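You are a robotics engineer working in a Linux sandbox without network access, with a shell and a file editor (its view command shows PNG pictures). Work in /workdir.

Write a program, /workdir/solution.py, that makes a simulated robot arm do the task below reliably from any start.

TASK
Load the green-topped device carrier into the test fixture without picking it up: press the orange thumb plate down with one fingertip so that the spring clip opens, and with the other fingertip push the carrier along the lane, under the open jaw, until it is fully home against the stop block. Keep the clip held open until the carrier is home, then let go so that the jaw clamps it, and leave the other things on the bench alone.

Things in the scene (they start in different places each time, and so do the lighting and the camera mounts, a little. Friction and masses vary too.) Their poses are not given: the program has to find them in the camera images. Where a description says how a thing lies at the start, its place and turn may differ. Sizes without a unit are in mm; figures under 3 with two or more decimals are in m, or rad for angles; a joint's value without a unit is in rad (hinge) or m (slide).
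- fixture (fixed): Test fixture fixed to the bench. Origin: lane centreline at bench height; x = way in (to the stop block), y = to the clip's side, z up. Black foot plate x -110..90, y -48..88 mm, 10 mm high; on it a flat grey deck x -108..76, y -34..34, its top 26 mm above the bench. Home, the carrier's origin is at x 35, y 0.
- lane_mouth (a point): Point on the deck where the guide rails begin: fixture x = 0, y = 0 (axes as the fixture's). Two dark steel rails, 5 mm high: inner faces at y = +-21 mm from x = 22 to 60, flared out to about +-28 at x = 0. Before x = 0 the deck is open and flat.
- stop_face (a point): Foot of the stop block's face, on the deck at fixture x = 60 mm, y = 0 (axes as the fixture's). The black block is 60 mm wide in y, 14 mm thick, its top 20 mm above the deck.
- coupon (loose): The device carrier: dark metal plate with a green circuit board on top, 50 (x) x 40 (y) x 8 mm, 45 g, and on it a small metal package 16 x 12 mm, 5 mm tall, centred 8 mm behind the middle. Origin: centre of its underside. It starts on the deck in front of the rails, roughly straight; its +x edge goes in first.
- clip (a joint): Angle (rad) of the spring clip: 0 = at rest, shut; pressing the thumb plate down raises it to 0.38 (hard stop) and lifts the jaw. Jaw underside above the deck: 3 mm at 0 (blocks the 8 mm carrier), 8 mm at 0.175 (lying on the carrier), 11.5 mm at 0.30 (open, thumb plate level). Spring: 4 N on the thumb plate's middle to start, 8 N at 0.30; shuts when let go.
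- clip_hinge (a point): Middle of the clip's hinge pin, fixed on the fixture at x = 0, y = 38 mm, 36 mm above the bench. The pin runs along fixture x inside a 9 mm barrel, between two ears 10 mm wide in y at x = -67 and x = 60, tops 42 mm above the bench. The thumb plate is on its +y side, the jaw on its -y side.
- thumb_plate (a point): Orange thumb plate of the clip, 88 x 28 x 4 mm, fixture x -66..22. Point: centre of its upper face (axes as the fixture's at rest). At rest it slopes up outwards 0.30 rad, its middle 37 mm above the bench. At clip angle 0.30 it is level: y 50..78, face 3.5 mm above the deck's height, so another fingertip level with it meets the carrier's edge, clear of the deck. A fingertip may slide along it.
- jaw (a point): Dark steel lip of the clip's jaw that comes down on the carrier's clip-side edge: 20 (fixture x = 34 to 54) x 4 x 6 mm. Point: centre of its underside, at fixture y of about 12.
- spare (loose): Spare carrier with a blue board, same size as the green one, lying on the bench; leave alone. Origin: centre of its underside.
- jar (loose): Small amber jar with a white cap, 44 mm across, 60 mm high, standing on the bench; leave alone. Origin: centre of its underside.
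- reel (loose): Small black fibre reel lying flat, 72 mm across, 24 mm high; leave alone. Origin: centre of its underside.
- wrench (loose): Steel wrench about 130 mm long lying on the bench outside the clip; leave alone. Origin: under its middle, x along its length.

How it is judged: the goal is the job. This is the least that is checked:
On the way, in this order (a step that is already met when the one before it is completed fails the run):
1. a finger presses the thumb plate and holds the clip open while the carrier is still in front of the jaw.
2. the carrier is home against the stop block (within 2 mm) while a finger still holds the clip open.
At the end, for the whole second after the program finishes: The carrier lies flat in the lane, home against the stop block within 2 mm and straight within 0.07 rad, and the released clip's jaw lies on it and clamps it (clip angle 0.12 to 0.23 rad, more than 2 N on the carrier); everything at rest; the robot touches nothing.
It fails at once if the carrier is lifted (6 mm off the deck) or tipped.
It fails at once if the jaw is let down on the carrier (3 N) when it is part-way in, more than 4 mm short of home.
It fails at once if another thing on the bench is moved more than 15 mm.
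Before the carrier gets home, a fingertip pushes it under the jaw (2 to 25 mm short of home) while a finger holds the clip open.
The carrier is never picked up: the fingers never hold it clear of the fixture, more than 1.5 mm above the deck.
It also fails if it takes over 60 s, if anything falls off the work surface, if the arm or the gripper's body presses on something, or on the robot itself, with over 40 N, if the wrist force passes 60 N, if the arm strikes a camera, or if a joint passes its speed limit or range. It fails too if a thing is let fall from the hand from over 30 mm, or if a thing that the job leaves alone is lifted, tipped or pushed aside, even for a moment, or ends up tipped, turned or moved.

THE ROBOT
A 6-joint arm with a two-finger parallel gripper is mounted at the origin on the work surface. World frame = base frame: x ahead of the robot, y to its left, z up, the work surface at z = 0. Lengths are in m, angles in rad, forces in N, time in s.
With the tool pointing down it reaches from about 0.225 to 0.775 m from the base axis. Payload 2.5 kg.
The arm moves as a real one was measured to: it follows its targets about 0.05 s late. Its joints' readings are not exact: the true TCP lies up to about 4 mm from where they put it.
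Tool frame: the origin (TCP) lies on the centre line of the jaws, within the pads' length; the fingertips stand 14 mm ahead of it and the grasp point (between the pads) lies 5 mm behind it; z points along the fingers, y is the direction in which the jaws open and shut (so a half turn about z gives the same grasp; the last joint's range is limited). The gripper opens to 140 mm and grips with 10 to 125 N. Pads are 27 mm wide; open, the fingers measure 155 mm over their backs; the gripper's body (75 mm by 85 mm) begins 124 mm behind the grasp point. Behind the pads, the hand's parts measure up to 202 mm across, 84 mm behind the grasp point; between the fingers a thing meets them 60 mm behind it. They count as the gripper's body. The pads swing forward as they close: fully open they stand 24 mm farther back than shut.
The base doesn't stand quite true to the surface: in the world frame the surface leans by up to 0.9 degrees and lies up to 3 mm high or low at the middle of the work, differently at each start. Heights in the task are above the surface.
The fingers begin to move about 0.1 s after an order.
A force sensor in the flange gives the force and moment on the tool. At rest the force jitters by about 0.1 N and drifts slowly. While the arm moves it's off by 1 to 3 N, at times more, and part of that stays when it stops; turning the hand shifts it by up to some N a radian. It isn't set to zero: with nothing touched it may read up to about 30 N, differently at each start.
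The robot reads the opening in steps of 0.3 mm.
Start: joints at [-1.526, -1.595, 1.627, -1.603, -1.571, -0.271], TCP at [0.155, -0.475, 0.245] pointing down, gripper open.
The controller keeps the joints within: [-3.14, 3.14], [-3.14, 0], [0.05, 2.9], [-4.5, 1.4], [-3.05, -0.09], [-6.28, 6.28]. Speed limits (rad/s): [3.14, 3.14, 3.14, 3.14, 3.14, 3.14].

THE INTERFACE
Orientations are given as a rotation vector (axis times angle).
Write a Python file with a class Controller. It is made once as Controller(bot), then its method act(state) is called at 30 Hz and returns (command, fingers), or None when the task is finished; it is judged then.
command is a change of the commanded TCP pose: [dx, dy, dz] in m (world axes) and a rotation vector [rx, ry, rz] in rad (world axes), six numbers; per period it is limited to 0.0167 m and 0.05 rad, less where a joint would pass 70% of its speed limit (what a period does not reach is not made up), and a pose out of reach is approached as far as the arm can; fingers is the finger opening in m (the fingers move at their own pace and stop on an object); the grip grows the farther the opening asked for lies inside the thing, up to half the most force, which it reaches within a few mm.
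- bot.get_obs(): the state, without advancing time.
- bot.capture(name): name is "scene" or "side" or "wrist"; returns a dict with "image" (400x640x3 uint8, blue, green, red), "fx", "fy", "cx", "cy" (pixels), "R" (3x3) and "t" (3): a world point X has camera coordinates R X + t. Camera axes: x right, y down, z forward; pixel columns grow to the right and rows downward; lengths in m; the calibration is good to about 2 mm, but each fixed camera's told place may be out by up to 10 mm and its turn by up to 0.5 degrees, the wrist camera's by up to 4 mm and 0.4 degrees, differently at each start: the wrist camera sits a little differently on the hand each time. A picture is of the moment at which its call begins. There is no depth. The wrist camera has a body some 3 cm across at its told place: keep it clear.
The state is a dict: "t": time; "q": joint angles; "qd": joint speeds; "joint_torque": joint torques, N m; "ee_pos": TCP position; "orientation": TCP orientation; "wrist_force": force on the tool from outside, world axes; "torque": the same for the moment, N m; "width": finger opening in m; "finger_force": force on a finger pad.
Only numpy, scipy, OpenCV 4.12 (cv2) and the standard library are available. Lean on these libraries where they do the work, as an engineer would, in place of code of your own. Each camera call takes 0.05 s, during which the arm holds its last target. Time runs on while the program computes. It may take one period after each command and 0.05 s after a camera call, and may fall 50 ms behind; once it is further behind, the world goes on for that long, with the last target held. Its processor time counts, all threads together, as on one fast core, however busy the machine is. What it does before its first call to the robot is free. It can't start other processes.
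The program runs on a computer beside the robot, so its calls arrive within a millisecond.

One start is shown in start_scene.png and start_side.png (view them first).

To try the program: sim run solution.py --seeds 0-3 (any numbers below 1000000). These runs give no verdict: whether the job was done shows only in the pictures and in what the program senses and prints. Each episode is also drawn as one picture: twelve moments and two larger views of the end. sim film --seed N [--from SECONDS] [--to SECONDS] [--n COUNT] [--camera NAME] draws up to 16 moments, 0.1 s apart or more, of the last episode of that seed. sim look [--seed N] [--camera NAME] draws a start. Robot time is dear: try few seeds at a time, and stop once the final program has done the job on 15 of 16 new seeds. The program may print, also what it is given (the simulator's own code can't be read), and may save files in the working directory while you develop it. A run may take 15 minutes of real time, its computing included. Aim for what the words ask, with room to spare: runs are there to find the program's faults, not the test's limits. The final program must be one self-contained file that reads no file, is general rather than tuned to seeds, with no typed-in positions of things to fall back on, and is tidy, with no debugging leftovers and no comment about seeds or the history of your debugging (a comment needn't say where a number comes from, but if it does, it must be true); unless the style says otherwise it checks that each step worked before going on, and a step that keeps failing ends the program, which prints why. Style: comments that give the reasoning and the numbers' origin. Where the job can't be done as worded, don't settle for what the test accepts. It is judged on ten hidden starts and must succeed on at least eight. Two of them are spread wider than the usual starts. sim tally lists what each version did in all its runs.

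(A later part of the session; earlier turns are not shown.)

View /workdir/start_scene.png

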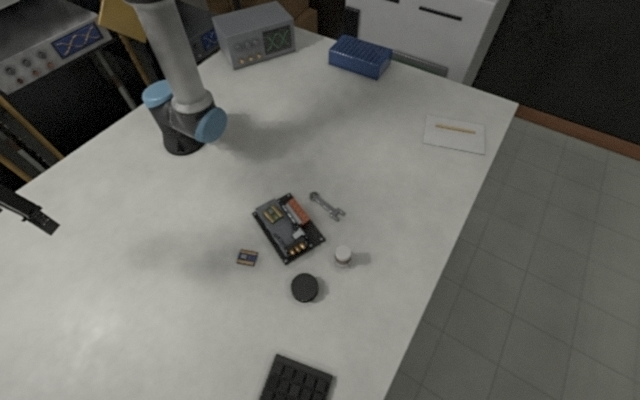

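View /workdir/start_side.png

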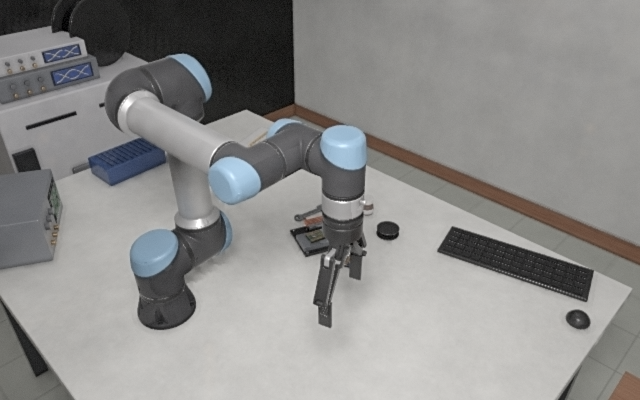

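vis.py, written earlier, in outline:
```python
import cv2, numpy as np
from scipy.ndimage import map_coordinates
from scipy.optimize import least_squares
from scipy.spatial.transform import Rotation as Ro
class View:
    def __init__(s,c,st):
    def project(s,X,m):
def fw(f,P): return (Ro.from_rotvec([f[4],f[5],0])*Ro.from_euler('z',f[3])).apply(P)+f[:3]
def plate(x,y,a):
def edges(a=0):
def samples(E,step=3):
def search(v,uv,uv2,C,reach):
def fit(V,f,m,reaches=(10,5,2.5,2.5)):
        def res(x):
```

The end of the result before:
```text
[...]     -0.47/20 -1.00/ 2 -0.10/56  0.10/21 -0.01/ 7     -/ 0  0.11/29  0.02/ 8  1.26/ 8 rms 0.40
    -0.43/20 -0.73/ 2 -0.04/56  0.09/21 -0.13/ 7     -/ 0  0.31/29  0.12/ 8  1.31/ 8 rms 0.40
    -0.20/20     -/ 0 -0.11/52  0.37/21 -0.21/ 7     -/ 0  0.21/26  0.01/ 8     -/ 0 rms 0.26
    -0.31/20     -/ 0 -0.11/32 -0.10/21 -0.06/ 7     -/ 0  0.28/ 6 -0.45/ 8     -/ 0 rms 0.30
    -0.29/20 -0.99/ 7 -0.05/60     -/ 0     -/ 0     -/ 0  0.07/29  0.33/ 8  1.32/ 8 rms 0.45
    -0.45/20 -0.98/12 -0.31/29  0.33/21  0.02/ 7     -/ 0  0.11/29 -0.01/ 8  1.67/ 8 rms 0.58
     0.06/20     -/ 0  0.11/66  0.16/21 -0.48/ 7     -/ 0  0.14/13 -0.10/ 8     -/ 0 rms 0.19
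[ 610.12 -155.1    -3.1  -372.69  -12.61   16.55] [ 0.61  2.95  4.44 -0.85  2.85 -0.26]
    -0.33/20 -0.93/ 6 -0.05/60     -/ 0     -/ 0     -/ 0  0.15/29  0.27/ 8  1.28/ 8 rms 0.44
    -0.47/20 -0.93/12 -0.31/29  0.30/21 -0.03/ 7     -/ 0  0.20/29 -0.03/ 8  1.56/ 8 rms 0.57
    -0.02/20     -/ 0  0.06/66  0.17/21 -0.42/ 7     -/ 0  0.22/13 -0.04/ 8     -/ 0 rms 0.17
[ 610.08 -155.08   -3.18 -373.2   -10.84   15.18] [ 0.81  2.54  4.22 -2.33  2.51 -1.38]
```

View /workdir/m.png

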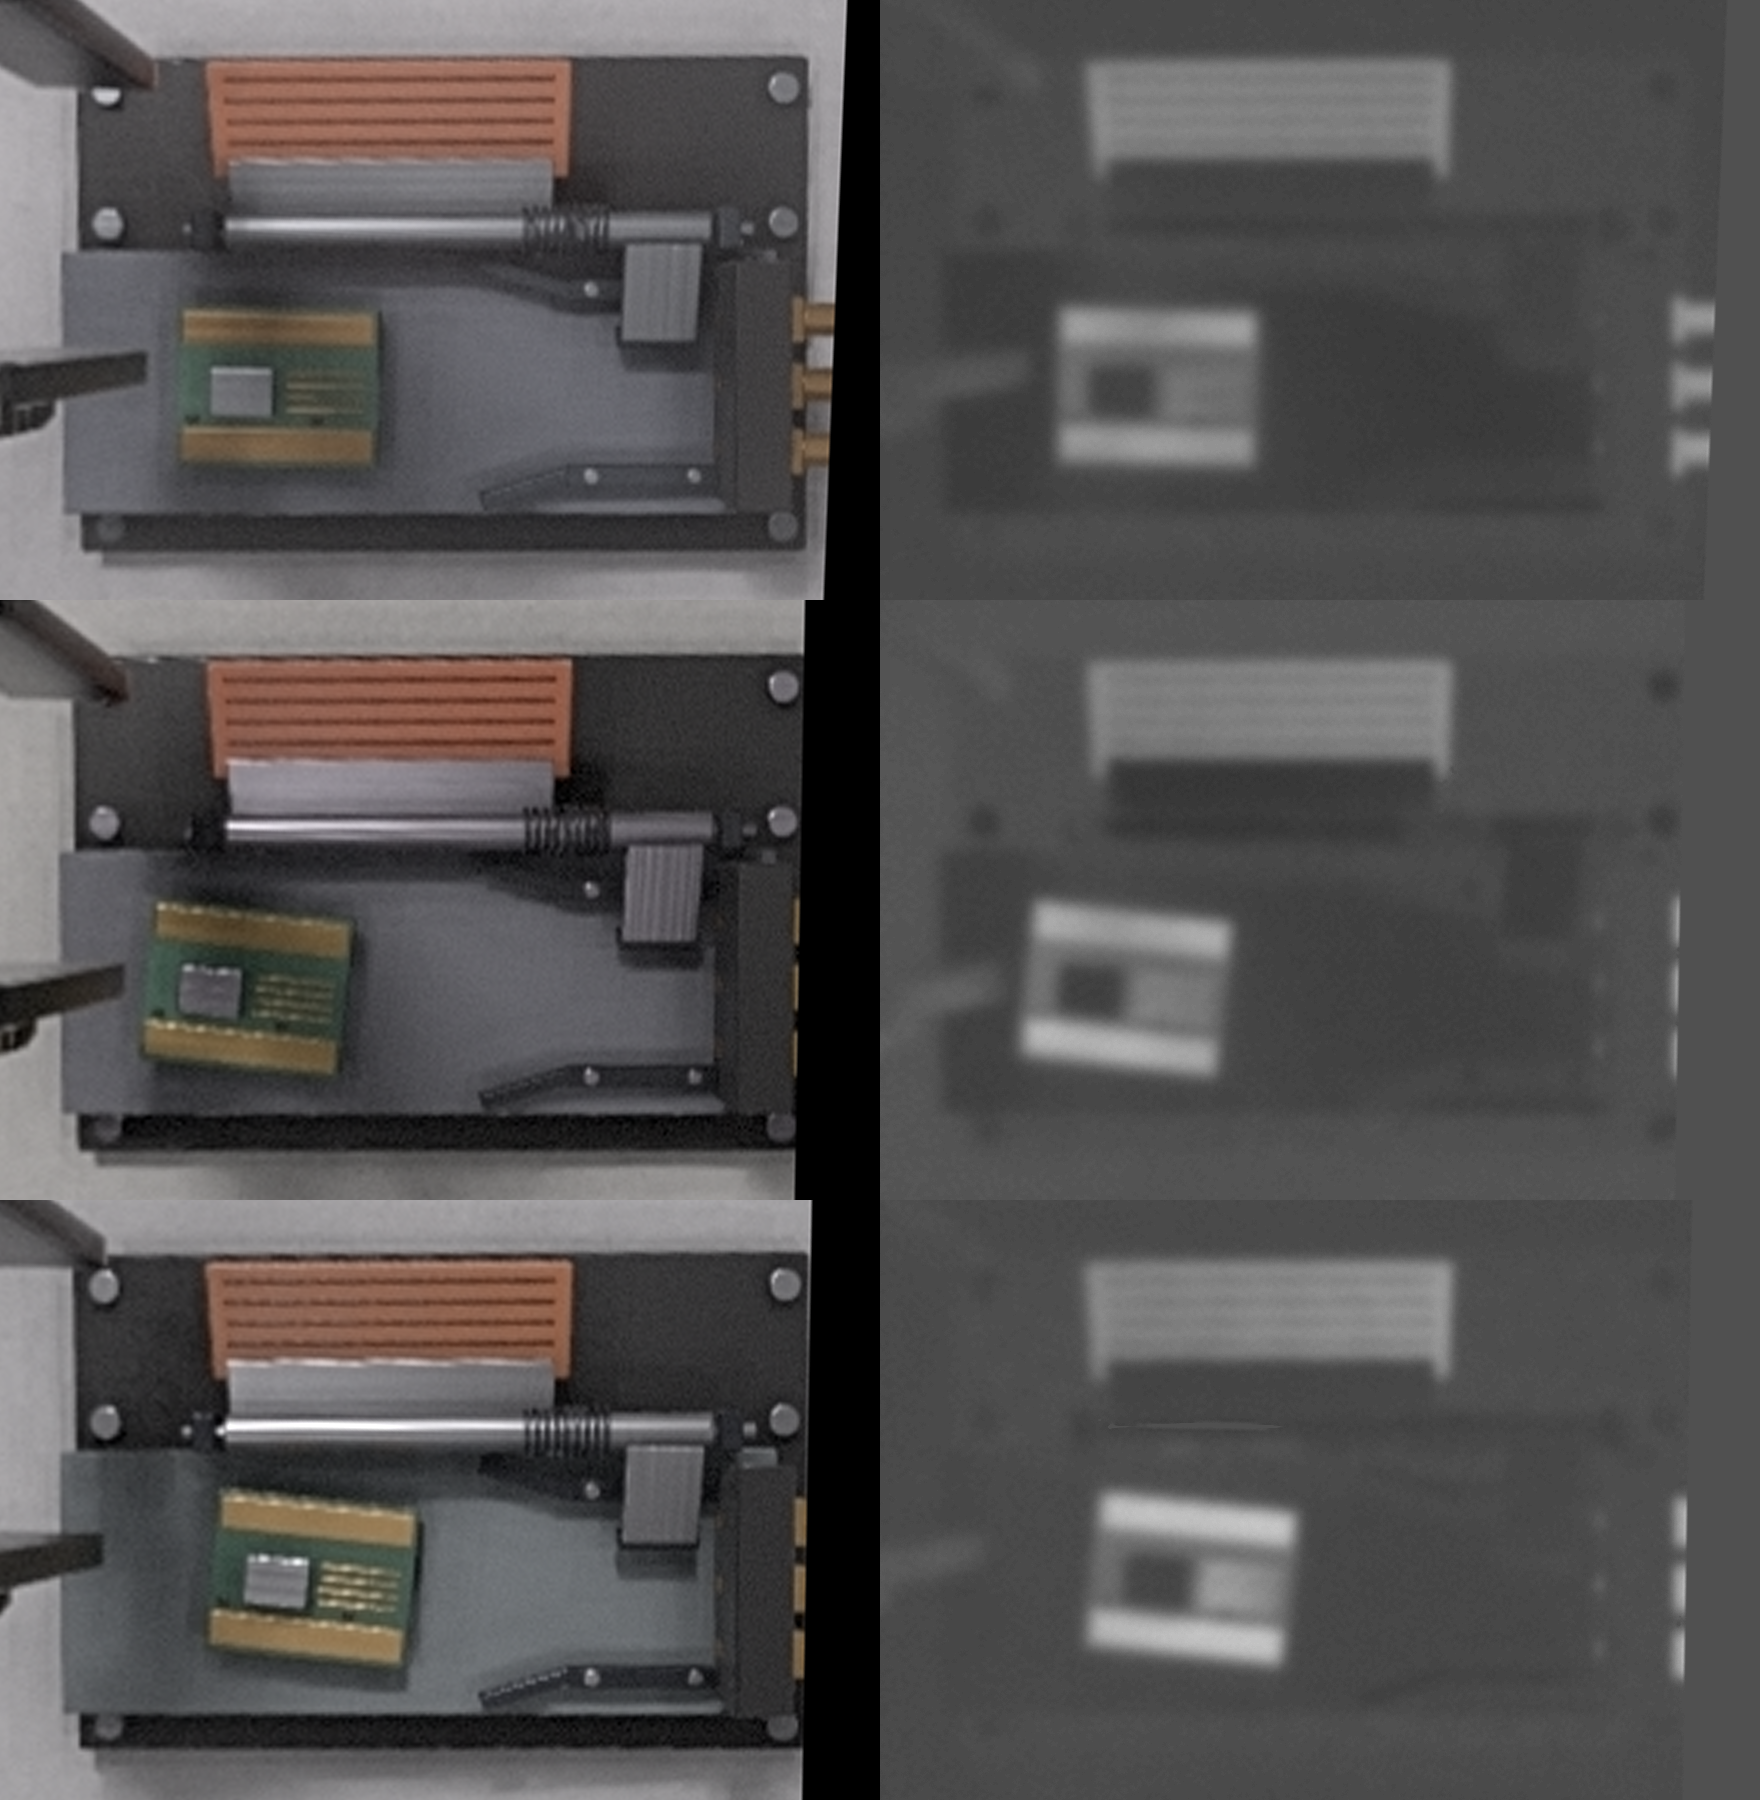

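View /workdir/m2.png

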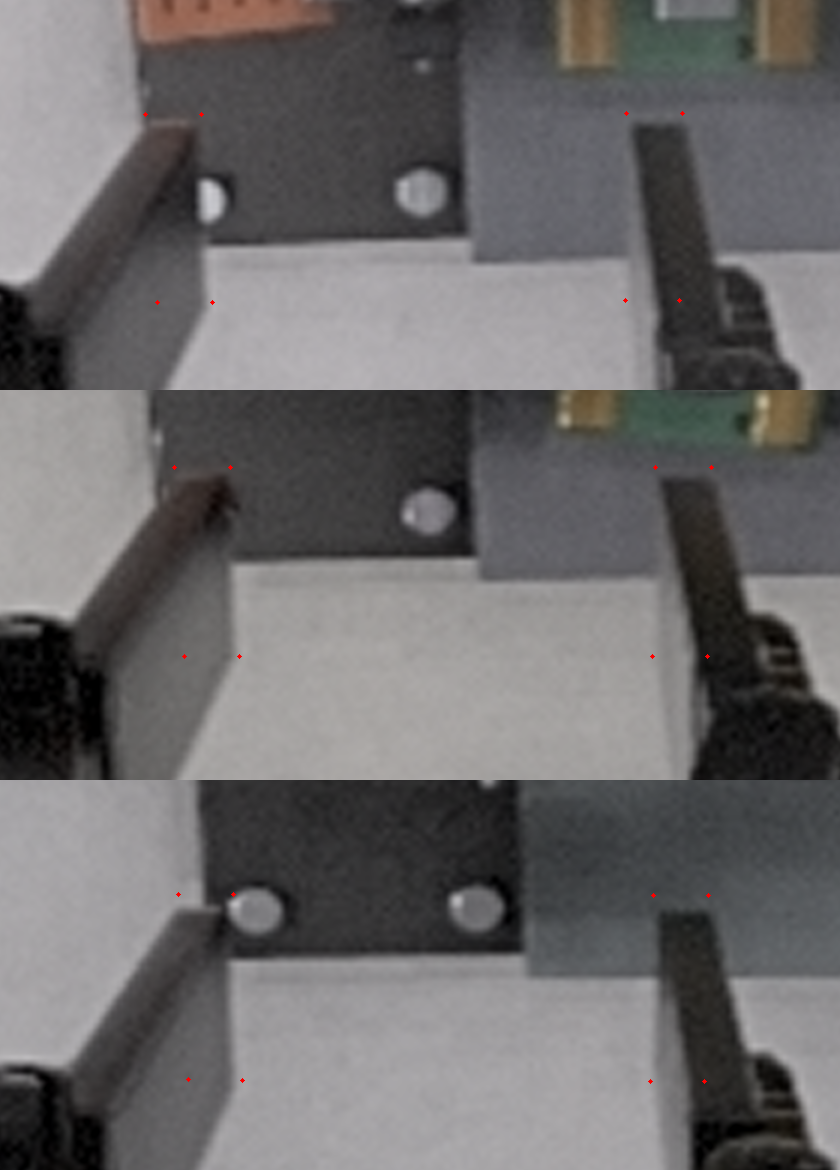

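```bash
cd /workdir; cat > t2.py <<'E'
from vis import *
import pickle,glob
np.set_printoptions(precision=2,suppress=True,linewidth=150)
import io,contextlib
P,T,C,K=samples(edges())
for fn in sorted(glob.glob('data/p1*')):
    D=pickle.load(open(fn,'rb'));V=[View(*a) for a in D['v']]
    f=np.r_[D['o'],0,D['yaw'],0,0];m=np.zeros(6)
    with contextlib.redirect_stdout(io.StringIO()):
        f,m=fit(V[:1],f,m,(14,8,4));f,m=fit(V,f,m)
    M=[search(v,v.project(fw(f,P),m),v.project(fw(f,P+T),m),C,3) for v in V]
    for name,w in (('bias',[1,1,0,0,0,0]),('bias+shift',[1,1,1,1,0,0]),('bias+k1',[1,1,0,0,1,0]),('all',[1,1,1,1,1,1])):
        x=np.r_[f,m,np.zeros(6)];x0=np.r_[f[:2],0,f[3],0,0,np.zeros(12)]
        sig=np.r_[1,1,.003,1,.01,.01,[.0025]*3,[.005]*3,np.array(w)+1e-5]
        def res(x):
            X=fw(x[:6],P);o=[]
            for v,(q,n,ok) in zip(V,M):
                u=(v.project(X,x[6:12])-v.c)/v.f;u=u*(1+x[17]+x[16]*(u**2).sum(1))[:,None]*v.f+v.c
                u=u+(C=='orange')[:,None]*x[14:16]
                o.append((((u-q)*n).sum(1)+np.where(C=='dark',x[12],x[13]))[ok])
            return np.concatenate(o+[.3*(x-x0)/sig])
        r=least_squares(res,x,loss='cauchy',f_scale=.3,x_scale='jac')
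        print(name,'%.1f'%r.cost,r.x[:12]*1e3,r.x[12:].round(3)*100)
E
python3 t2.py
```

```text
bias 14.2 [533.03  14.29  -1.03 401.78 -10.62   7.29  -2.37   2.11   1.15  -1.65  -0.1   -4.78] [-36.9  54.5  -0.    0.   -0.    0. ]
bias+shift 11.6 [533.16  14.5   -1.52 402.17  -4.55  10.2   -2.14   1.62   1.58  -3.17  -0.33  -4.35] [-19.5  48.5 -61.   32.5  -0.    0. ]
bias+k1 13.5 [533.08  14.36  -0.59 401.54  -7.34   5.78  -2.31   2.44   0.78  -0.07  -0.18  -4.69] [-49.   47.   -0.    0.   -1.3   0. ]
all 11.1 [533.12  14.49  -1.93 401.89  -3.81   8.01  -2.18   1.71   2.7   -3.46  -0.12  -4.49] [-46.4  39.5 -45.5  24.2  -0.5   1. ]
bias 15.7 [ 597.74   -9.75   -3.96 -197.55    0.9     2.98    1.44   -1.9     0.78    0.82    0.53   -2.14] [-55.   42.5  -0.    0.   -0.    0. ]
bias+shift 13.9 [ 597.91   -9.6    -4.74 -197.44    8.07    2.43    1.72   -2.17    0.7    -0.28    0.4    -1.95] [-42.2  35.6 -56.   23.2  -0.    0. ]
bias+k1 15.2 [ 597.79   -9.73   -3.14 -197.69    2.27    0.      1.52   -1.67    0.85    2.41    0.39   -2.08] [-62.5  37.   -0.    0.   -1.4   0. ]
all 13.1 [ 597.86   -9.57   -7.18 -197.59    6.95    0.02    1.65   -1.89    0.46   -1.7     0.68   -2.05] [-69.2  26.1 -39.9  15.9  -0.4   1.2]
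bias 11.8 [ 610.08 -155.16   -0.98 -370.18   -2.55    0.11    0.49    2.59    5.51   -0.13    3.9     0.03] [-58.2  65.6  -0.    0.   -0.    0. ]
bias+shift 9.3 [ 610.23 -155.16   -0.79 -370.02    5.04   -1.49    0.75    2.13    6.52   -1.15    3.45    0.14] [-42.3  58.1 -66.9  17.4  -0.    0. ]
bias+k1 11.0 [ 610.13 -155.18   -1.27 -370.04   -1.9    -3.86    0.54    3.17    4.42    1.72    3.69    0.41] [-66.2  61.2  -0.    0.   -1.6   0. ]
all 8.8 [ 610.2  -155.12   -0.6  -369.97    3.32   -3.51    0.78    1.95    8.03   -1.78    3.38    0.23] [-62.8  51.4 -52.4  13.   -0.6   0.8]
```

```bash
cd /workdir; cat > solution.py <<'E'
"""Load the green carrier into the test fixture with two fingertips.

1. A fixed camera finds the orange thumb plate, which places the fixture roughly.
2. Three wrist pictures at different hand turns give the fixture's pose and the
   wrist camera's mounting error together.
3. One finger (the "thumb") presses the plate to its hard stop and eases off.
   That touch, not vision, sets the working height.
4. The other finger (the "pusher") steers the carrier up the lane in short
   steps, with a picture after each, and seats it by force.
5. The hand backs off, lets the clip shut, and a last picture checks the result.

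Lengths are mm in the fixture's frame unless marked as world (m).
"""
import cv2
import numpy as np
from scipy.ndimage import map_coordinates
from scipy.optimize import least_squares
from scipy.spatial.transform import Rotation

MM = 1e-3
RATE = 30.0

# Fixture and carrier, from the task's description.
FOOT_TOP = 10.0
FOOT_MIDDLE = np.array([-10.0, 20.0])
DECK = 26.0
BOARD_TOP = DECK + 8.0
PLATE_MIDDLE = np.array([-22.0, 64.0, 37.0])
PLATE_SIZE = np.array([88.0, 28.0])
CARRIER_HALF = 25.0
HOME_X = 35.0

# Pads, from the robot's description: 27 wide and (155 - 140) / 2 thick.
# A pad's "nose" is its narrow side that faces up the lane.
PAD_HALF_WIDTH = 13.5
PAD_THICKNESS = 7.5

# The thumb's nose runs along the plate's middle line, and never further back
# than 12 mm inside the plate's rear end (x = -66).
THUMB_Y = 64.0
THUMB_MIN_X = -54.0
# The plate's top edge is 42 high at rest; vision may be 4 out in height.
HOVER_Z = 54.0
# Fingertip height with the clip on its hard stop: the level plate (29.5) less
# 0.08 rad times the 22 mm from the hinge to the pad's inner edge.
HARD_STOP_Z = 27.7
# Easing off this far leaves the clip near 0.33 rad: past "open" (0.30) but off
# the stop (0.38), so the thumb slides under the spring's force alone.
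EASE_OFF = 1.0

# Forces in N. The spring needs 4 to start and about 11 at the stop with the
# thumb's lever arm; the sensor is off by up to 3 in motion.
TOUCH_FORCE = 2.5
HARD_STOP_FORCE = 16.0
HELD_FORCE = 4.5
SEAT_FORCE = 6.0
JAM_FORCE = 25.0

# In wrist pictures the fingers begin just below this row.
HAND_ROW = 208
# Blur shifts edges outwards by this many pixels (measured on wrist pictures).
EDGE_BIAS = {"dark": -0.45, "orange": 0.5, "board": 0.0}
TRIES = 3


class Failure(Exception):
    """A step could not be done; the message says why."""


def turn(angle):
    return Rotation.from_rotvec([0.0, 0.0, angle])


def heading(angle):
    return np.array([np.cos(angle), np.sin(angle)])


# ---------------------------------------------------------------- vision

class Fixture:
    """Fixture pose: world origin (m), then yaw and two small leans (rad)."""

    def __init__(self, pose):
        self.pose = np.asarray(pose, float)
        self.rot = Rotation.from_rotvec([*self.pose[4:6], 0.0]) * turn(self.pose[3])

    def to_world(self, points):
        return self.rot.apply(np.asarray(points) * MM) + self.pose[:3]


class View:
    """One picture, with the colour channels in which the parts stand out."""

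    def __init__(self, shot):
        self.image = shot["image"]
        self.focal = np.array([shot["fx"], shot["fy"]])
        self.centre = np.array([shot["cx"], shot["cy"]])
        self.rot, self.shift = np.array(shot["R"]), np.array(shot["t"])
        b, g, r = cv2.split(cv2.GaussianBlur(self.image.astype(np.float32), (0, 0), 0.7))
        # Colour differences ignore the glare and shadows on grey metal.
        self.channel = {"dark": -(b + g + r) / 3, "orange": r - g, "board": g - b}

    def project(self, world, mount=np.zeros(6)):
        """Pixels of world points; mount is the camera's error (m, rad; its own axes)."""
        cam = Rotation.from_rotvec(mount[3:]).apply(world @ self.rot.T + self.shift) + mount[:3]
        return cam[:, :2] / cam[:, 2:] * self.focal + self.centre

    def back_project(self, pixels, height):
        """World x, y at which the pixels' rays reach a world height."""
        eye = -self.rot.T @ self.shift
        rays = np.c_[(pixels - self.centre) / self.focal, np.ones(len(pixels))] @ self.rot
        return (eye + rays * ((height - eye[2]) / rays[:, 2:]))[:, :2]

    def sample(self, name, pixels):
        return map_coordinates(self.channel[name], [pixels[..., 1], pixels[..., 0]],
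                               order=1, mode="nearest")


class Outline:
    """Points along model edges (channel, start, end), each of which runs with
    the side that is high in its channel on the right, seen from above."""

    def __init__(self, edges, spacing):
        points, along, names = [], [], []
        for name, start, end in edges:
            span = np.subtract(end, start)
            length = np.linalg.norm(span)
            count = int(length / spacing) + 1
            points += list(np.linspace(start, end, count))
            along += [span / length] * count
            names += [name] * count
        self.points, self.along, self.names = np.array(points), np.array(along), np.array(names)

    def match(self, view, to_pixels, reach):
        """Seek each point's edge within reach pixels of where to_pixels puts it.

        Returns the edge pixels, their normals, and which of them were found.
        """
        pixels = to_pixels(self.points)
        tangent = to_pixels(self.points + self.along) - pixels
        tangent /= np.linalg.norm(tangent, axis=1, keepdims=True)
        normal = np.c_[tangent[:, 1], -tangent[:, 0]]
        steps = np.arange(-reach - 1, reach + 1.25, 0.5)
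        rays = pixels[:, None] + steps[:, None] * normal[:, None]
        profile = np.zeros(rays.shape[:2])
        for name in np.unique(self.names):
            own = self.names == name
            profile[own] = np.mean([view.sample(name, rays[own] + k * tangent[own, None])
                                    for k in (-1, 0, 1)], axis=0)
        fall = profile[:, :-2] - profile[:, 2:]
        peak = np.clip(fall.argmax(axis=1), 1, fall.shape[1] - 2)
        before, at, after = (fall[np.arange(len(peak)), peak + k] for k in (-1, 0, 1))
        # A parabola through the peak gives the edge to a fraction of a step.
        offset = steps[peak + 1] + 0.25 * (before - after) / np.minimum(before - 2 * at + after, -1e-6)
        offset -= [EDGE_BIAS[name] for name in self.names]
        visible = np.all((pixels > 3) & (pixels < (view.image.shape[1] - 4, HAND_ROW)), axis=1)
        found = visible & (at >= before) & (at >= after) & (at > 2.5)
        return pixels + offset[:, None] * normal, normal, found


def fit_outline(outline, views, to_pixels, start, prior, spread, reaches):
    """Fit the parameters of to_pixels(parameters, view, points) to the views' edges.

    prior and spread give each parameter's expected value and deviation. Returns
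    the parameters and, per view, the share of edge points within a pixel.
    """
    def misses(parameters):
        return [((to_pixels(parameters, view, outline.points) - edge) * normal).sum(axis=1)[found]
                for view, (edge, normal, found) in zip(views, matches)]

    def residuals(parameters):
        # Neighbouring edge points share their errors, so weigh them as 0.7 px.
        return np.concatenate(misses(parameters) + [0.7 * (parameters - prior) / spread])

    best = np.asarray(start, float)
    for reach in reaches:
        matches = [outline.match(view, lambda p: to_pixels(best, view, p), reach) for view in views]
        best = least_squares(residuals, best, loss="soft_l1", f_scale=0.4,
                             x_scale="jac", max_nfev=10).x
    return best, np.array([np.sum(np.abs(m) < 1.0) for m in misses(best)]) / len(outline.points)


def plate_point(x, y, clip_angle):
    """A point of the thumb plate's face, named by where it is when level (0.30 rad)."""
    return (x, 38.0, 36.0) + Rotation.from_euler("x", 0.30 - clip_angle).apply([0.0, y - 38.0, -6.5])


def plate_edges(clip_angle):
    corners = [((-64, 78), (20, 78)), ((22, 76), (22, 56)), ((-66, 56), (-66, 76))]
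    return [("orange", plate_point(*a, clip_angle), plate_point(*b, clip_angle)) for a, b in corners]


# The foot plate's rim, less the stretches that higher parts can hide.
FOOT_EDGES = [("dark", (*a, FOOT_TOP), (*b, FOOT_TOP)) for a, b in [
    ((30, 88), (88, 88)), ((-108, 88), (-75, 88)), ((88, -48), (-108, -48)),
    ((90, 86), (90, 25)), ((90, -28), (90, -46)), ((-110, 45), (-110, 86))]]
FIXTURE_OUTLINE = Outline(FOOT_EDGES + plate_edges(0.0), 3.0)

# The board has a gold strip down each side; sizes measured on wrist pictures.
STRIP_END, STRIP_INNER, STRIP_OUTER = 24.7, 10.4, 19.4
CARRIER_EDGES = [("board", (*a, 0.0), (*b, 0.0))
                 for low, high in ((STRIP_INNER, STRIP_OUTER), (-STRIP_OUTER, -STRIP_INNER))
                 for a, b in (((-22, high), (22, high)), ((22, low), (-22, low)),
                              ((STRIP_END, high - 2), (STRIP_END, low + 2)),
                              ((-STRIP_END, low + 2), (-STRIP_END, high - 2)))]


def carrier_template(angle):
    """The carrier in the "board" channel at 1 mm a pixel: gold high, green middling."""
    y, x = np.mgrid[-26:27, -30:31]
    along = x * np.cos(angle) + y * np.sin(angle)
    across = np.abs(y * np.cos(angle) - x * np.sin(angle))
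    board = (np.abs(along) < STRIP_END) & (across < STRIP_OUTER)
    package = (np.abs(along + 8) < 8) & (across < 6)
    picture = (board & ~package) * np.where(across > STRIP_INNER, 1.0, 0.4)
    return cv2.GaussianBlur(picture.astype(np.float32), (0, 0), 1.0)


CARRIER_TEMPLATES = [(angle, carrier_template(angle)) for angle in np.linspace(-0.48, 0.48, 17)]


def rough_fixture(view):
    """Fixture pose from the orange plate in any camera's picture, or None."""
    hue, saturation, value = cv2.split(
        cv2.cvtColor(cv2.GaussianBlur(view.image, (0, 0), 0.7), cv2.COLOR_BGR2HSV))
    # The plate's hue is about 9 (of 180); the gold parts' is 16 and more.
    orange = ((hue < 14) | (hue > 175)) & (saturation > 70) & (value > 45)
    count, labels, stats, _ = cv2.connectedComponentsWithStats(
        cv2.morphologyEx(orange.astype(np.uint8), cv2.MORPH_CLOSE, np.ones((3, 3), np.uint8)))
    foot = np.array([(x, y, FOOT_TOP) for x in range(-100, 90, 15) for y in range(-40, 50, 10)])
    candidates = []
    for label in 1 + np.flatnonzero(stats[1:, cv2.CC_STAT_AREA] >= 30):
        points = view.back_project(np.argwhere(labels == label)[:, ::-1], PLATE_MIDDLE[2] * MM)
        middle = points.mean(axis=0)
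        variances, axes = np.linalg.eigh(np.cov(points.T))
        # A filled rectangle's side is sqrt(12) deviations long.
        misfit = np.abs(np.sqrt(12 * np.abs(variances[::-1])) / MM - PLATE_SIZE).sum()
        if misfit > 35 or not 0.2 < np.linalg.norm(middle) < 0.9:
            continue
        # The plate looks the same both ways round; the dark foot tells which is right.
        options = []
        for sign in (1, -1):
            yaw = np.arctan2(sign * axes[1, 1], sign * axes[0, 1])
            origin = middle - turn(yaw).apply(PLATE_MIDDLE * MM)[:2]
            options.append(Fixture([*origin, 0.0, yaw, 0.0, 0.0]))
        candidates.append((misfit, max(
            options, key=lambda f: view.sample("dark", view.project(f.to_world(foot))).mean())))
    return min(candidates, key=lambda c: c[0])[1] if candidates else None


def fit_fixture(views, fixture, mount, reaches):
    """Fixture pose, wrist camera error and per-view match share from wrist pictures."""
    prior = np.r_[fixture.pose[:2], 0.0, fixture.pose[3], np.zeros(8)]
    # About half the stated limits for the bench's height and lean and the
    # camera's place and turn; x, y and yaw are free.
    spread = np.r_[1.0, 1.0, 0.003, 1.0, 0.008, 0.008, [0.0025] * 3, [0.004] * 3]
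    best, shares = fit_outline(
        FIXTURE_OUTLINE, views,
        lambda p, view, points: view.project(Fixture(p[:6]).to_world(points), p[6:]),
        np.r_[fixture.pose, mount], prior, spread, reaches)
    return Fixture(best[:6]), best[6:], shares


def find_carrier(view, fixture, mount):
    """The carrier's x, y and angle on the deck, or None."""
    y, x = np.mgrid[-44:45, -115:72]
    grid = view.project(fixture.to_world(np.c_[x.ravel(), y.ravel(), np.full(x.size, BOARD_TOP)]), mount)
    plan = view.sample("board", grid).reshape(x.shape)
    hits = []
    for angle, template in CARRIER_TEMPLATES:
        _, score, _, (col, row) = cv2.minMaxLoc(cv2.matchTemplate(plan, template, cv2.TM_CCOEFF_NORMED))
        middle = row + template.shape[0] // 2, col + template.shape[1] // 2
        hits.append((score, x[middle], y[middle], angle))
    score, *guess = max(hits)
    if score < 0.5:
        return None

    def place(pose, points):
        return turn(pose[2]).apply(points) + (pose[0], pose[1], BOARD_TOP)

    # Leave out what the jaw (x 34..54, y over 10) or the stop block may cover.
    outline = Outline(CARRIER_EDGES, 1.5)
    px, py, _ = place(guess, outline.points).T
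    clear = (px < 55) & ~((px > 30) & (py > 0))
    outline.points, outline.along, outline.names = (
        outline.points[clear], outline.along[clear], outline.names[clear])
    pose, shares = fit_outline(
        outline, [view], lambda p, v, points: v.project(fixture.to_world(place(p, points)), mount),
        guess, np.array(guess), np.array([5.0, 5.0, 0.2]), (3, 2))
    return pose if shares[0] > 0.4 else None


def measure_clip(view, fixture, mount):
    """The clip angle at which the thumb plate's outer edge fits the picture."""
    outline = Outline(plate_edges(0.0)[:1], 2.0)
    hinge = np.array([0.0, 38.0, 36.0])

    def to_pixels(angle, v, points):
        swung = Rotation.from_euler("x", -angle[0]).apply(points - hinge) + hinge
        return v.project(fixture.to_world(swung), mount)

    angle, _ = fit_outline(outline, [view], to_pixels, [0.15], np.array([0.15]), np.ones(1), (6, 2))
    return angle[0]


# ---------------------------------------------------------------- hand geometry

def fingertip_reach(opening):
    """How far the fingertips stand ahead of the TCP: 14 shut, 24 less at 140 open.

    The pads ride on swinging links; a 100 mm link that starts 0.049 rad inwards
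    gives both stated figures.
    """
    return 14.0 - 100.0 * (1.0 - np.sqrt(1.0 - (opening / 200.0 - 0.049) ** 2))


def hand_layout(nose):
    """TCP, hand turn and opening that put the pusher's nose at (x, y, z) and the
    thumb on the plate.

    The carrier starts behind the plate's rear end, so at first the hand is turned
    with the thumb ahead. It swings square as the pusher catches up.
    """
    span = np.array([max(nose[0], THUMB_MIN_X), THUMB_Y]) - nose[:2]
    yaw = -np.arctan2(span[0], span[1])
    opening = np.linalg.norm(span) - PAD_THICKNESS
    middle = nose[:2] + span / 2 - PAD_HALF_WIDTH * heading(yaw)
    return np.r_[middle, nose[2] + fingertip_reach(opening)], yaw, opening


def steering(carrier, nose):
    """Direction (rad) in which to move the pusher next.

    Pushed at one point, the carrier behaves like a trailer being reversed: moving
    its tail sideways by d turns it by about -d / 50 mm. Aim its front at the
    lane's middle and correct the heading over about 15 mm of travel.
    """
    _, y, angle = carrier
    wanted = np.clip(-(y + CARRIER_HALF * np.sin(angle)) / 35.0, -0.12, 0.12)
    # A nose that is askew to the carrier's edge touches it with one corner.
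    corner = PAD_THICKNESS / 2 * np.clip((angle - hand_layout(nose)[1]) / 0.08, -1, 1)
    off_centre = nose[1] + corner - (y - CARRIER_HALF * np.sin(angle))
    # More than about 0.4 rad off the carrier's axis, the pad might slip.
    return angle + np.clip((angle - wanted) * 50.0 / 15.0 - off_centre / CARRIER_HALF, -0.4, 0.4)


# ---------------------------------------------------------------- controller

class Controller:
    """The job is one generator that yields a command per period."""

    def __init__(self, bot):
        self.bot = bot
        self.state = None
        self.pos = self.rot = None      # commanded TCP pose, world
        self.opening = 60.0
        self.nose = None                # commanded place of the pusher's nose
        self.fixture = None
        self.mount = np.zeros(6)
        self.tare = np.zeros(3)
        self.job = self.run()

    def act(self, state):
        self.state = state
        return next(self.job, None)

    def run(self):
        self.adopt_measured_pose()
        try:
            self.find_fixture()
            carrier = yield from self.survey()
            yield from self.open_clip(carrier)
            yield from self.push_along_lane()
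            yield from self.seat()
            yield from self.release()
            yield from self.inspect()
        except Failure as why:
            # The hand stays put: letting go could drop the jaw on a half-loaded carrier.
            print(f"Stopped: {why}")

    # ---- motion and sensing

    def adopt_measured_pose(self):
        self.pos = np.array(self.state["ee_pos"])
        self.rot = Rotation.from_rotvec(self.state["orientation"])

    def world_pose(self, tcp, yaw):
        """Fingers down; at yaw 0 the wrist camera is on the stop block's side."""
        return self.fixture.to_world(tcp), self.fixture.rot * turn(yaw) * Rotation.from_euler("x", np.pi)

    def command(self, pos, rot):
        change = np.r_[pos - self.pos, (rot * self.rot.inv()).as_rotvec()]
        self.pos, self.rot = pos, rot
        return change, self.opening * MM

    def hold(self, periods):
        for _ in range(periods):
            yield np.zeros(6), self.opening * MM

    def travel(self, tcp, yaw):
        """Smooth free move, peaking at 0.4 m/s and 1.2 rad/s (80% of the command limits)."""
        pos, rot = self.world_pose(tcp, yaw)
        for _ in range(TRIES):
            pos0, rot0 = self.pos, self.rot
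            swing = (rot * rot0.inv()).as_rotvec()
            seconds = 1.5 * max(np.linalg.norm(pos - pos0) / 0.4, np.linalg.norm(swing) / 1.2, 0.35)
            for s in np.linspace(0, 1, int(seconds * RATE) + 2)[1:]:
                s = s * s * (3 - 2 * s)
                yield self.command(pos0 + s * (pos - pos0), Rotation.from_rotvec(s * swing) * rot0)
            yield from self.hold(8)
            if np.linalg.norm(self.state["ee_pos"] - pos) < 0.5 * MM:
                return
            # The controller does not make up what a period failed to reach.
            self.adopt_measured_pose()
        raise Failure("the arm cannot reach its pose over the fixture")

    def glide(self, goal, speed, until=lambda: False):
        """Move the pusher's nose straight at speed (mm/s); True if until() cut it short."""
        periods = int(np.ceil(np.linalg.norm(goal - self.nose) / speed * RATE))
        for nose in np.linspace(self.nose, goal, periods + 1)[1:]:
            if until():
                return True
            self.nose = nose
            tcp, yaw, self.opening = hand_layout(nose)
            yield self.command(*self.world_pose(tcp, yaw))
        return until()

    def force(self):
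        return self.fixture.rot.inv().apply(self.state["wrist_force"] - self.tare)

    def lift_force(self):
        return self.force()[2]

    def drag_force(self):
        return -self.force()[0]

    def wrist_view(self):
        return View(self.bot.capture("wrist"))

    def look_at_carrier(self):
        for _ in range(TRIES):
            carrier = find_carrier(self.wrist_view(), self.fixture, self.mount)
            if carrier is not None:
                return carrier
        raise Failure("the green carrier cannot be seen on the deck")

    # ---- the steps

    def find_fixture(self):
        for camera in ("scene", "side") * TRIES:
            self.fixture = rough_fixture(View(self.bot.capture(camera)))
            if self.fixture is not None:
                return
        raise Failure("no fixed camera shows the orange thumb plate")

    def survey(self):
        """Fit the fixture and the camera's mount; returns the carrier's pose.

        A mounting error turns with the hand and the fixture does not, so views
        1.6 rad apart separate the two. Each keeps the fixture ahead of the
        fingers, and the fingertips above the tallest loose thing (60).
        """
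        for _ in range(TRIES):
            views = []
            for yaw, back, height in ((-0.8, 85, 130), (0.8, 85, 130), (0.0, 100, 95)):
                yield from self.travel(np.r_[FOOT_MIDDLE - back * heading(yaw), height], yaw)
                views.append(self.wrist_view())
                if len(views) == 1:
                    # The fixed camera's estimate is too coarse to start the edge search.
                    self.fixture = rough_fixture(views[0]) or self.fixture
                self.fixture, self.mount, shares = fit_fixture(views, self.fixture, self.mount, (10, 5, 2.5))
            if shares.min() > 0.45:
                return self.look_at_carrier()
            self.mount = np.zeros(6)
        raise Failure("the fixture's outline does not fit the wrist pictures")

    def open_clip(self, carrier):
        """Bring the pusher down behind the carrier while the thumb presses the plate."""
        for _ in range(TRIES):
            # 6 mm behind the carrier, set 2 mm over because the nose's +y corner leads.
            behind = carrier[:2] - (CARRIER_HALF + 6.0) * heading(carrier[2]) - (0.0, 2.0)
            self.nose = np.r_[behind, HOVER_Z]
            tcp, yaw, self.opening = hand_layout(self.nose)
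            yield from self.travel(tcp, yaw)
            readings = []
            for step in self.hold(6):
                readings.append(self.state["wrist_force"])
                yield step
            self.tare = np.mean(readings, axis=0)
            if (yield from self.press()):
                return
            yield from self.glide(np.r_[self.nose[:2], HOVER_Z], 20.0)
            carrier = self.look_at_carrier()
        raise Failure("pressing the thumb plate does not open the clip")

    def press(self):
        """Down through the spring's stroke to the hard stop; True if it felt like the clip."""
        lowest = np.r_[self.nose[:2], HARD_STOP_Z - 7.0]
        if not (yield from self.glide(lowest, 12.0, lambda: self.lift_force() > TOUCH_FORCE)):
            return False
        touch_z = self.nose[2]
        # The stroke is 10 to 13 mm; only its last part needs to be slow.
        yield from self.glide(self.nose - (0, 0, 7.0), 10.0, lambda: self.lift_force() > HARD_STOP_FORCE)
        yield from self.ease_off_hard_stop()
        # A pusher that came down on the carrier would stop the hand 6 mm early.
        return touch_z - self.nose[2] > 6.5 and self.lift_force() > HELD_FORCE

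    def ease_off_hard_stop(self):
        stopped = yield from self.glide(self.nose - (0, 0, 8.0), 3.0,
                                        lambda: self.lift_force() > HARD_STOP_FORCE)
        if not stopped:
            raise Failure("the clip's hard stop was not felt")
        yield from self.glide(self.nose + (0, 0, EASE_OFF), 6.0)
        yield from self.hold(4)

    def push_along_lane(self):
        """Steer the carrier in steps until it is 6 mm short of home."""
        jams = 0
        while True:
            carrier = self.look_at_carrier()
            if self.lift_force() < HELD_FORCE:
                raise Failure("the thumb is no longer holding the clip open")
            if abs(carrier[0] - CARRIER_HALF - self.nose[0] - 2.0) > 8.0:
                raise Failure("the pusher has lost the carrier's rear edge")
            left = HOME_X - 6.0 - carrier[0]
            if left < 1.0:
                return
            # Long steps only once the front is between the parallel rails (x > 22).
            step = min(left, 4.0 if carrier[0] < 0.0 else 8.0)
            touching = carrier[0] - CARRIER_HALF - self.nose[0] < 3.0
            direction = steering(carrier, self.nose) if touching else carrier[2]
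            goal = self.nose + (step, step * np.tan(direction), 0.0)
            if (yield from self.glide(goal, 20.0, lambda: self.drag_force() > JAM_FORCE)):
                jams += 1
                if jams == TRIES:
                    raise Failure("the carrier jams in the lane")
                yield from self.glide(self.nose - (3.0, 0.0, 0.0), 10.0)
            yield from self.hold(4)

    def seat(self):
        """Creep on until the stop block is felt, then confirm by eye."""
        for _ in range(TRIES):
            # The thumb's friction is the baseline, so read it while sliding.
            drags = []
            yield from self.glide(self.nose + (2.5, 0, 0), 4.0, lambda: drags.append(self.drag_force()))
            limit = np.median(drags[len(drags) // 2:]) + SEAT_FORCE
            felt = yield from self.glide(self.nose + (8.0, 0, 0), 4.0, lambda: self.drag_force() > limit)
            yield from self.hold(6)
            carrier = self.look_at_carrier()
            if felt and abs(carrier[0] - HOME_X) < 1.2:
                return
            yield from self.glide(self.nose - (5.0, 0, 0), 10.0)
        raise Failure("the carrier does not reach the stop block")

    def release(self):
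        """Part from the carrier first, or the rising pad would drag its tail up."""
        yield from self.glide(self.nose - (3.0, 0, 0), 8.0)
        yield from self.glide(self.nose + (0, 0, 8.0), 8.0)
        yield from self.glide(np.r_[self.nose[:2], HOVER_Z + 10.0], 50.0)

    def inspect(self):
        """Look from the side away from the clip, where its swing shows best."""
        yield from self.travel(np.array([-100.0, -50.0, 100.0]), 0.0)
        for _ in range(TRIES):
            x, _, angle = self.look_at_carrier()
            clip = measure_clip(self.wrist_view(), self.fixture, self.mount)
            result = f"carrier {HOME_X - x:.1f} mm from home, turned {angle:.3f} rad, clip at {clip:.3f} rad"
            if abs(HOME_X - x) < 2.0 and abs(angle) < 0.07 and 0.12 < clip < 0.23:
                print(f"Loaded: {result}")
                return
        raise Failure(f"the last check failed: {result}")
E
cat > dbg_tail.py <<'E'

import pickle
_C=Controller
_ff=fit_fixture; _fc=find_carrier
LOG={'rows':[],'shots':[],'car':[],'fits':[]}
def fit_fixture(*a):
    r=_ff(*a);LOG['fits'].append((r[0].pose,r[1],r[2]));return r
def find_carrier(v,f,m):
    r=_fc(v,f,m);LOG['car'].append((len(LOG['rows']),len(LOG['shots'])-1,r));return r
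class _B:
    def __init__(s,b): s.b=b
    def capture(s,n):
        c=s.b.capture(n);LOG['shots'].append((n,len(LOG['rows']),c));return c
class Controller(_C):
    def __init__(s,b): super().__init__(_B(b))
    def act(s,st):
        r=super().act(st)
        g=s.job.gi_yieldfrom
        if s.fixture is not None:
            p=s.fixture.rot.inv().apply(st['ee_pos']-s.fixture.pose[:3])/MM
            LOG['rows'].append((g.__name__ if g else '',st['t'],*(s.nose if s.nose is not None else [np.nan]*3),*s.force(),*p,s.opening,st['width']*1e3,st['finger_force']))
        if r is None and s.fixture is not None:
            o=s.fixture.pose;fn=f'data/r_{o[0]*1e3:.0f}_{o[1]*1e3:.0f}.pkl';pickle.dump(LOG,open(fn,'wb'))
            np.set_printoptions(precision=2,suppress=True,linewidth=150)
            f=LOG['fits'][-1];print(fn,f[0]*1e3,f[1]*1e3,f[2],len(LOG['fits']))
            print('start',LOG['car'][0][2],'misses',sum(c[2] is None for c in LOG['car']))
        return r
E
cat > t3.py <<'E'
from solution import *
import pickle,glob,time
np.set_printoptions(precision=3,suppress=True,linewidth=150)
for fn in sorted(glob.glob('data/p1*')):
    D=pickle.load(open(fn,'rb'));V=[View(a[0]) for a in D['v']]
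    for c in (D['scene'],D['side'],D['v'][5][0]):
        f=rough_fixture(View(c));print(None if f is None else f.pose)
    m=np.zeros(6);vs=[]
    for i in (5,4,3):
        vs.append(V[i]);t=time.time();f,m,sh=fit_fixture(vs,f,m,(10,5,2.5));print(f.pose*1e3,m*1e3,sh,time.time()-t)
    for v in V:
        t=time.time();print(find_carrier(v,f,m),time.time()-t,measure_clip(v,f,m))
E
python3 t3.py
```

```text
[0.536 0.019 0.    0.368 0.    0.   ]
[0.524 0.004 0.    0.474 0.    0.   ]
[0.531 0.021 0.    0.385 0.    0.   ]
[531.621  17.721  -0.952 406.533  -0.433   8.537] [ 0.001 -0.145  0.608 -0.957  0.425  0.108] [0.699] 0.04056835174560547
[533.134  14.503  -0.905 405.89   -2.342   5.131] [-2.42   1.19   0.977 -4.779  0.069  0.113] [0.699 0.656] 0.05579948425292969
[533.003  14.334  -0.899 402.178  -5.711   7.096] [-2.577  0.932  0.895 -5.692  0.637 -3.824] [0.694 0.65  0.825] 0.06313180923461914
[-50.556  -0.594  -0.024] 0.02009868621826172 -0.06094487253528474
[-51.013  -0.745  -0.018] 0.010436773300170898 -0.02171858600392394
None 0.010608673095703125 0.005904787997464804
[-50.717  -0.734  -0.029] 0.01904129981994629 -0.029742563698354152
None 0.01992011070251465 -0.006249074277993493
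[-50.684  -0.252  -0.032] 0.018645763397216797 0.0022411446085757116
[ 0.597 -0.007  0.    -0.212  0.     0.   ]
[ 0.606  0.009  0.    -0.122  0.     0.   ]
[ 0.599 -0.009  0.    -0.224  0.     0.   ]
[ 597.739  -12.487   -4.157 -194.673    5.578   -0.141] [-0.    -0.281  1.6   -0.656 -0.562 -0.142] [0.716] 0.04117226600646973
[ 597.804   -9.605   -3.951 -195.882    5.035    0.284] [ 1.559 -2.521  0.976 -1.202  0.474  0.043] [0.716 0.738] 0.0518651008605957
[ 597.746   -9.667   -4.018 -198.118    2.753    0.61 ] [ 1.293 -2.657  0.971 -1.594  1.433 -2.281] [0.716 0.738 0.694] 0.06368470191955566
[-58.623  -1.115  -0.109] 0.017393112182617188 -0.04336545605721532
[-58.621  -1.145  -0.113] 0.017946958541870117 -0.035390643133098955
None 0.012998819351196289 -0.012421986144121697
[-58.468  -1.258  -0.116] 0.018880128860473633 -0.02166510979593947
None 0.01671624183654785 0.0019425799794665034
[-58.478  -0.832  -0.117] 0.01821613311767578 0.008660805686188634
[ 0.609 -0.144  0.    -0.388  0.     0.   ]
None
[ 0.609 -0.151  0.    -0.381  0.     0.   ]
[ 606.878 -152.534   -4.287 -369.956    1.517    2.361] [ 0.001 -0.282  1.615 -0.541  0.283  0.073] [0.732] 0.028369665145874023
[ 610.054 -155.079   -2.777 -370.112   -2.546   -0.504] [ 1.123  2.002  3.875 -3.685  1.853  0.204] [0.732 0.721] 0.05216860771179199
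[ 610.011 -155.112   -2.693 -371.153   -4.021    2.066] [ 0.801  2.276  3.927 -2.776  2.962 -0.817] [0.732 0.721 0.699] 0.05770111083984375
[-41.831   1.413  -0.109] 0.017385482788085938 -0.02850155954057864
[-42.5     1.525  -0.107] 0.02013683319091797 -0.06701975382694661
None 0.01238107681274414 -0.0665973942738391
[-42.057   1.354  -0.11 ] 0.017430543899536133 -0.07237238836721492
None 0.016259431838989258 0.03665270985750114
[-42.092   1.724  -0.108] 0.015717506408691406 0.007204168709998997
```

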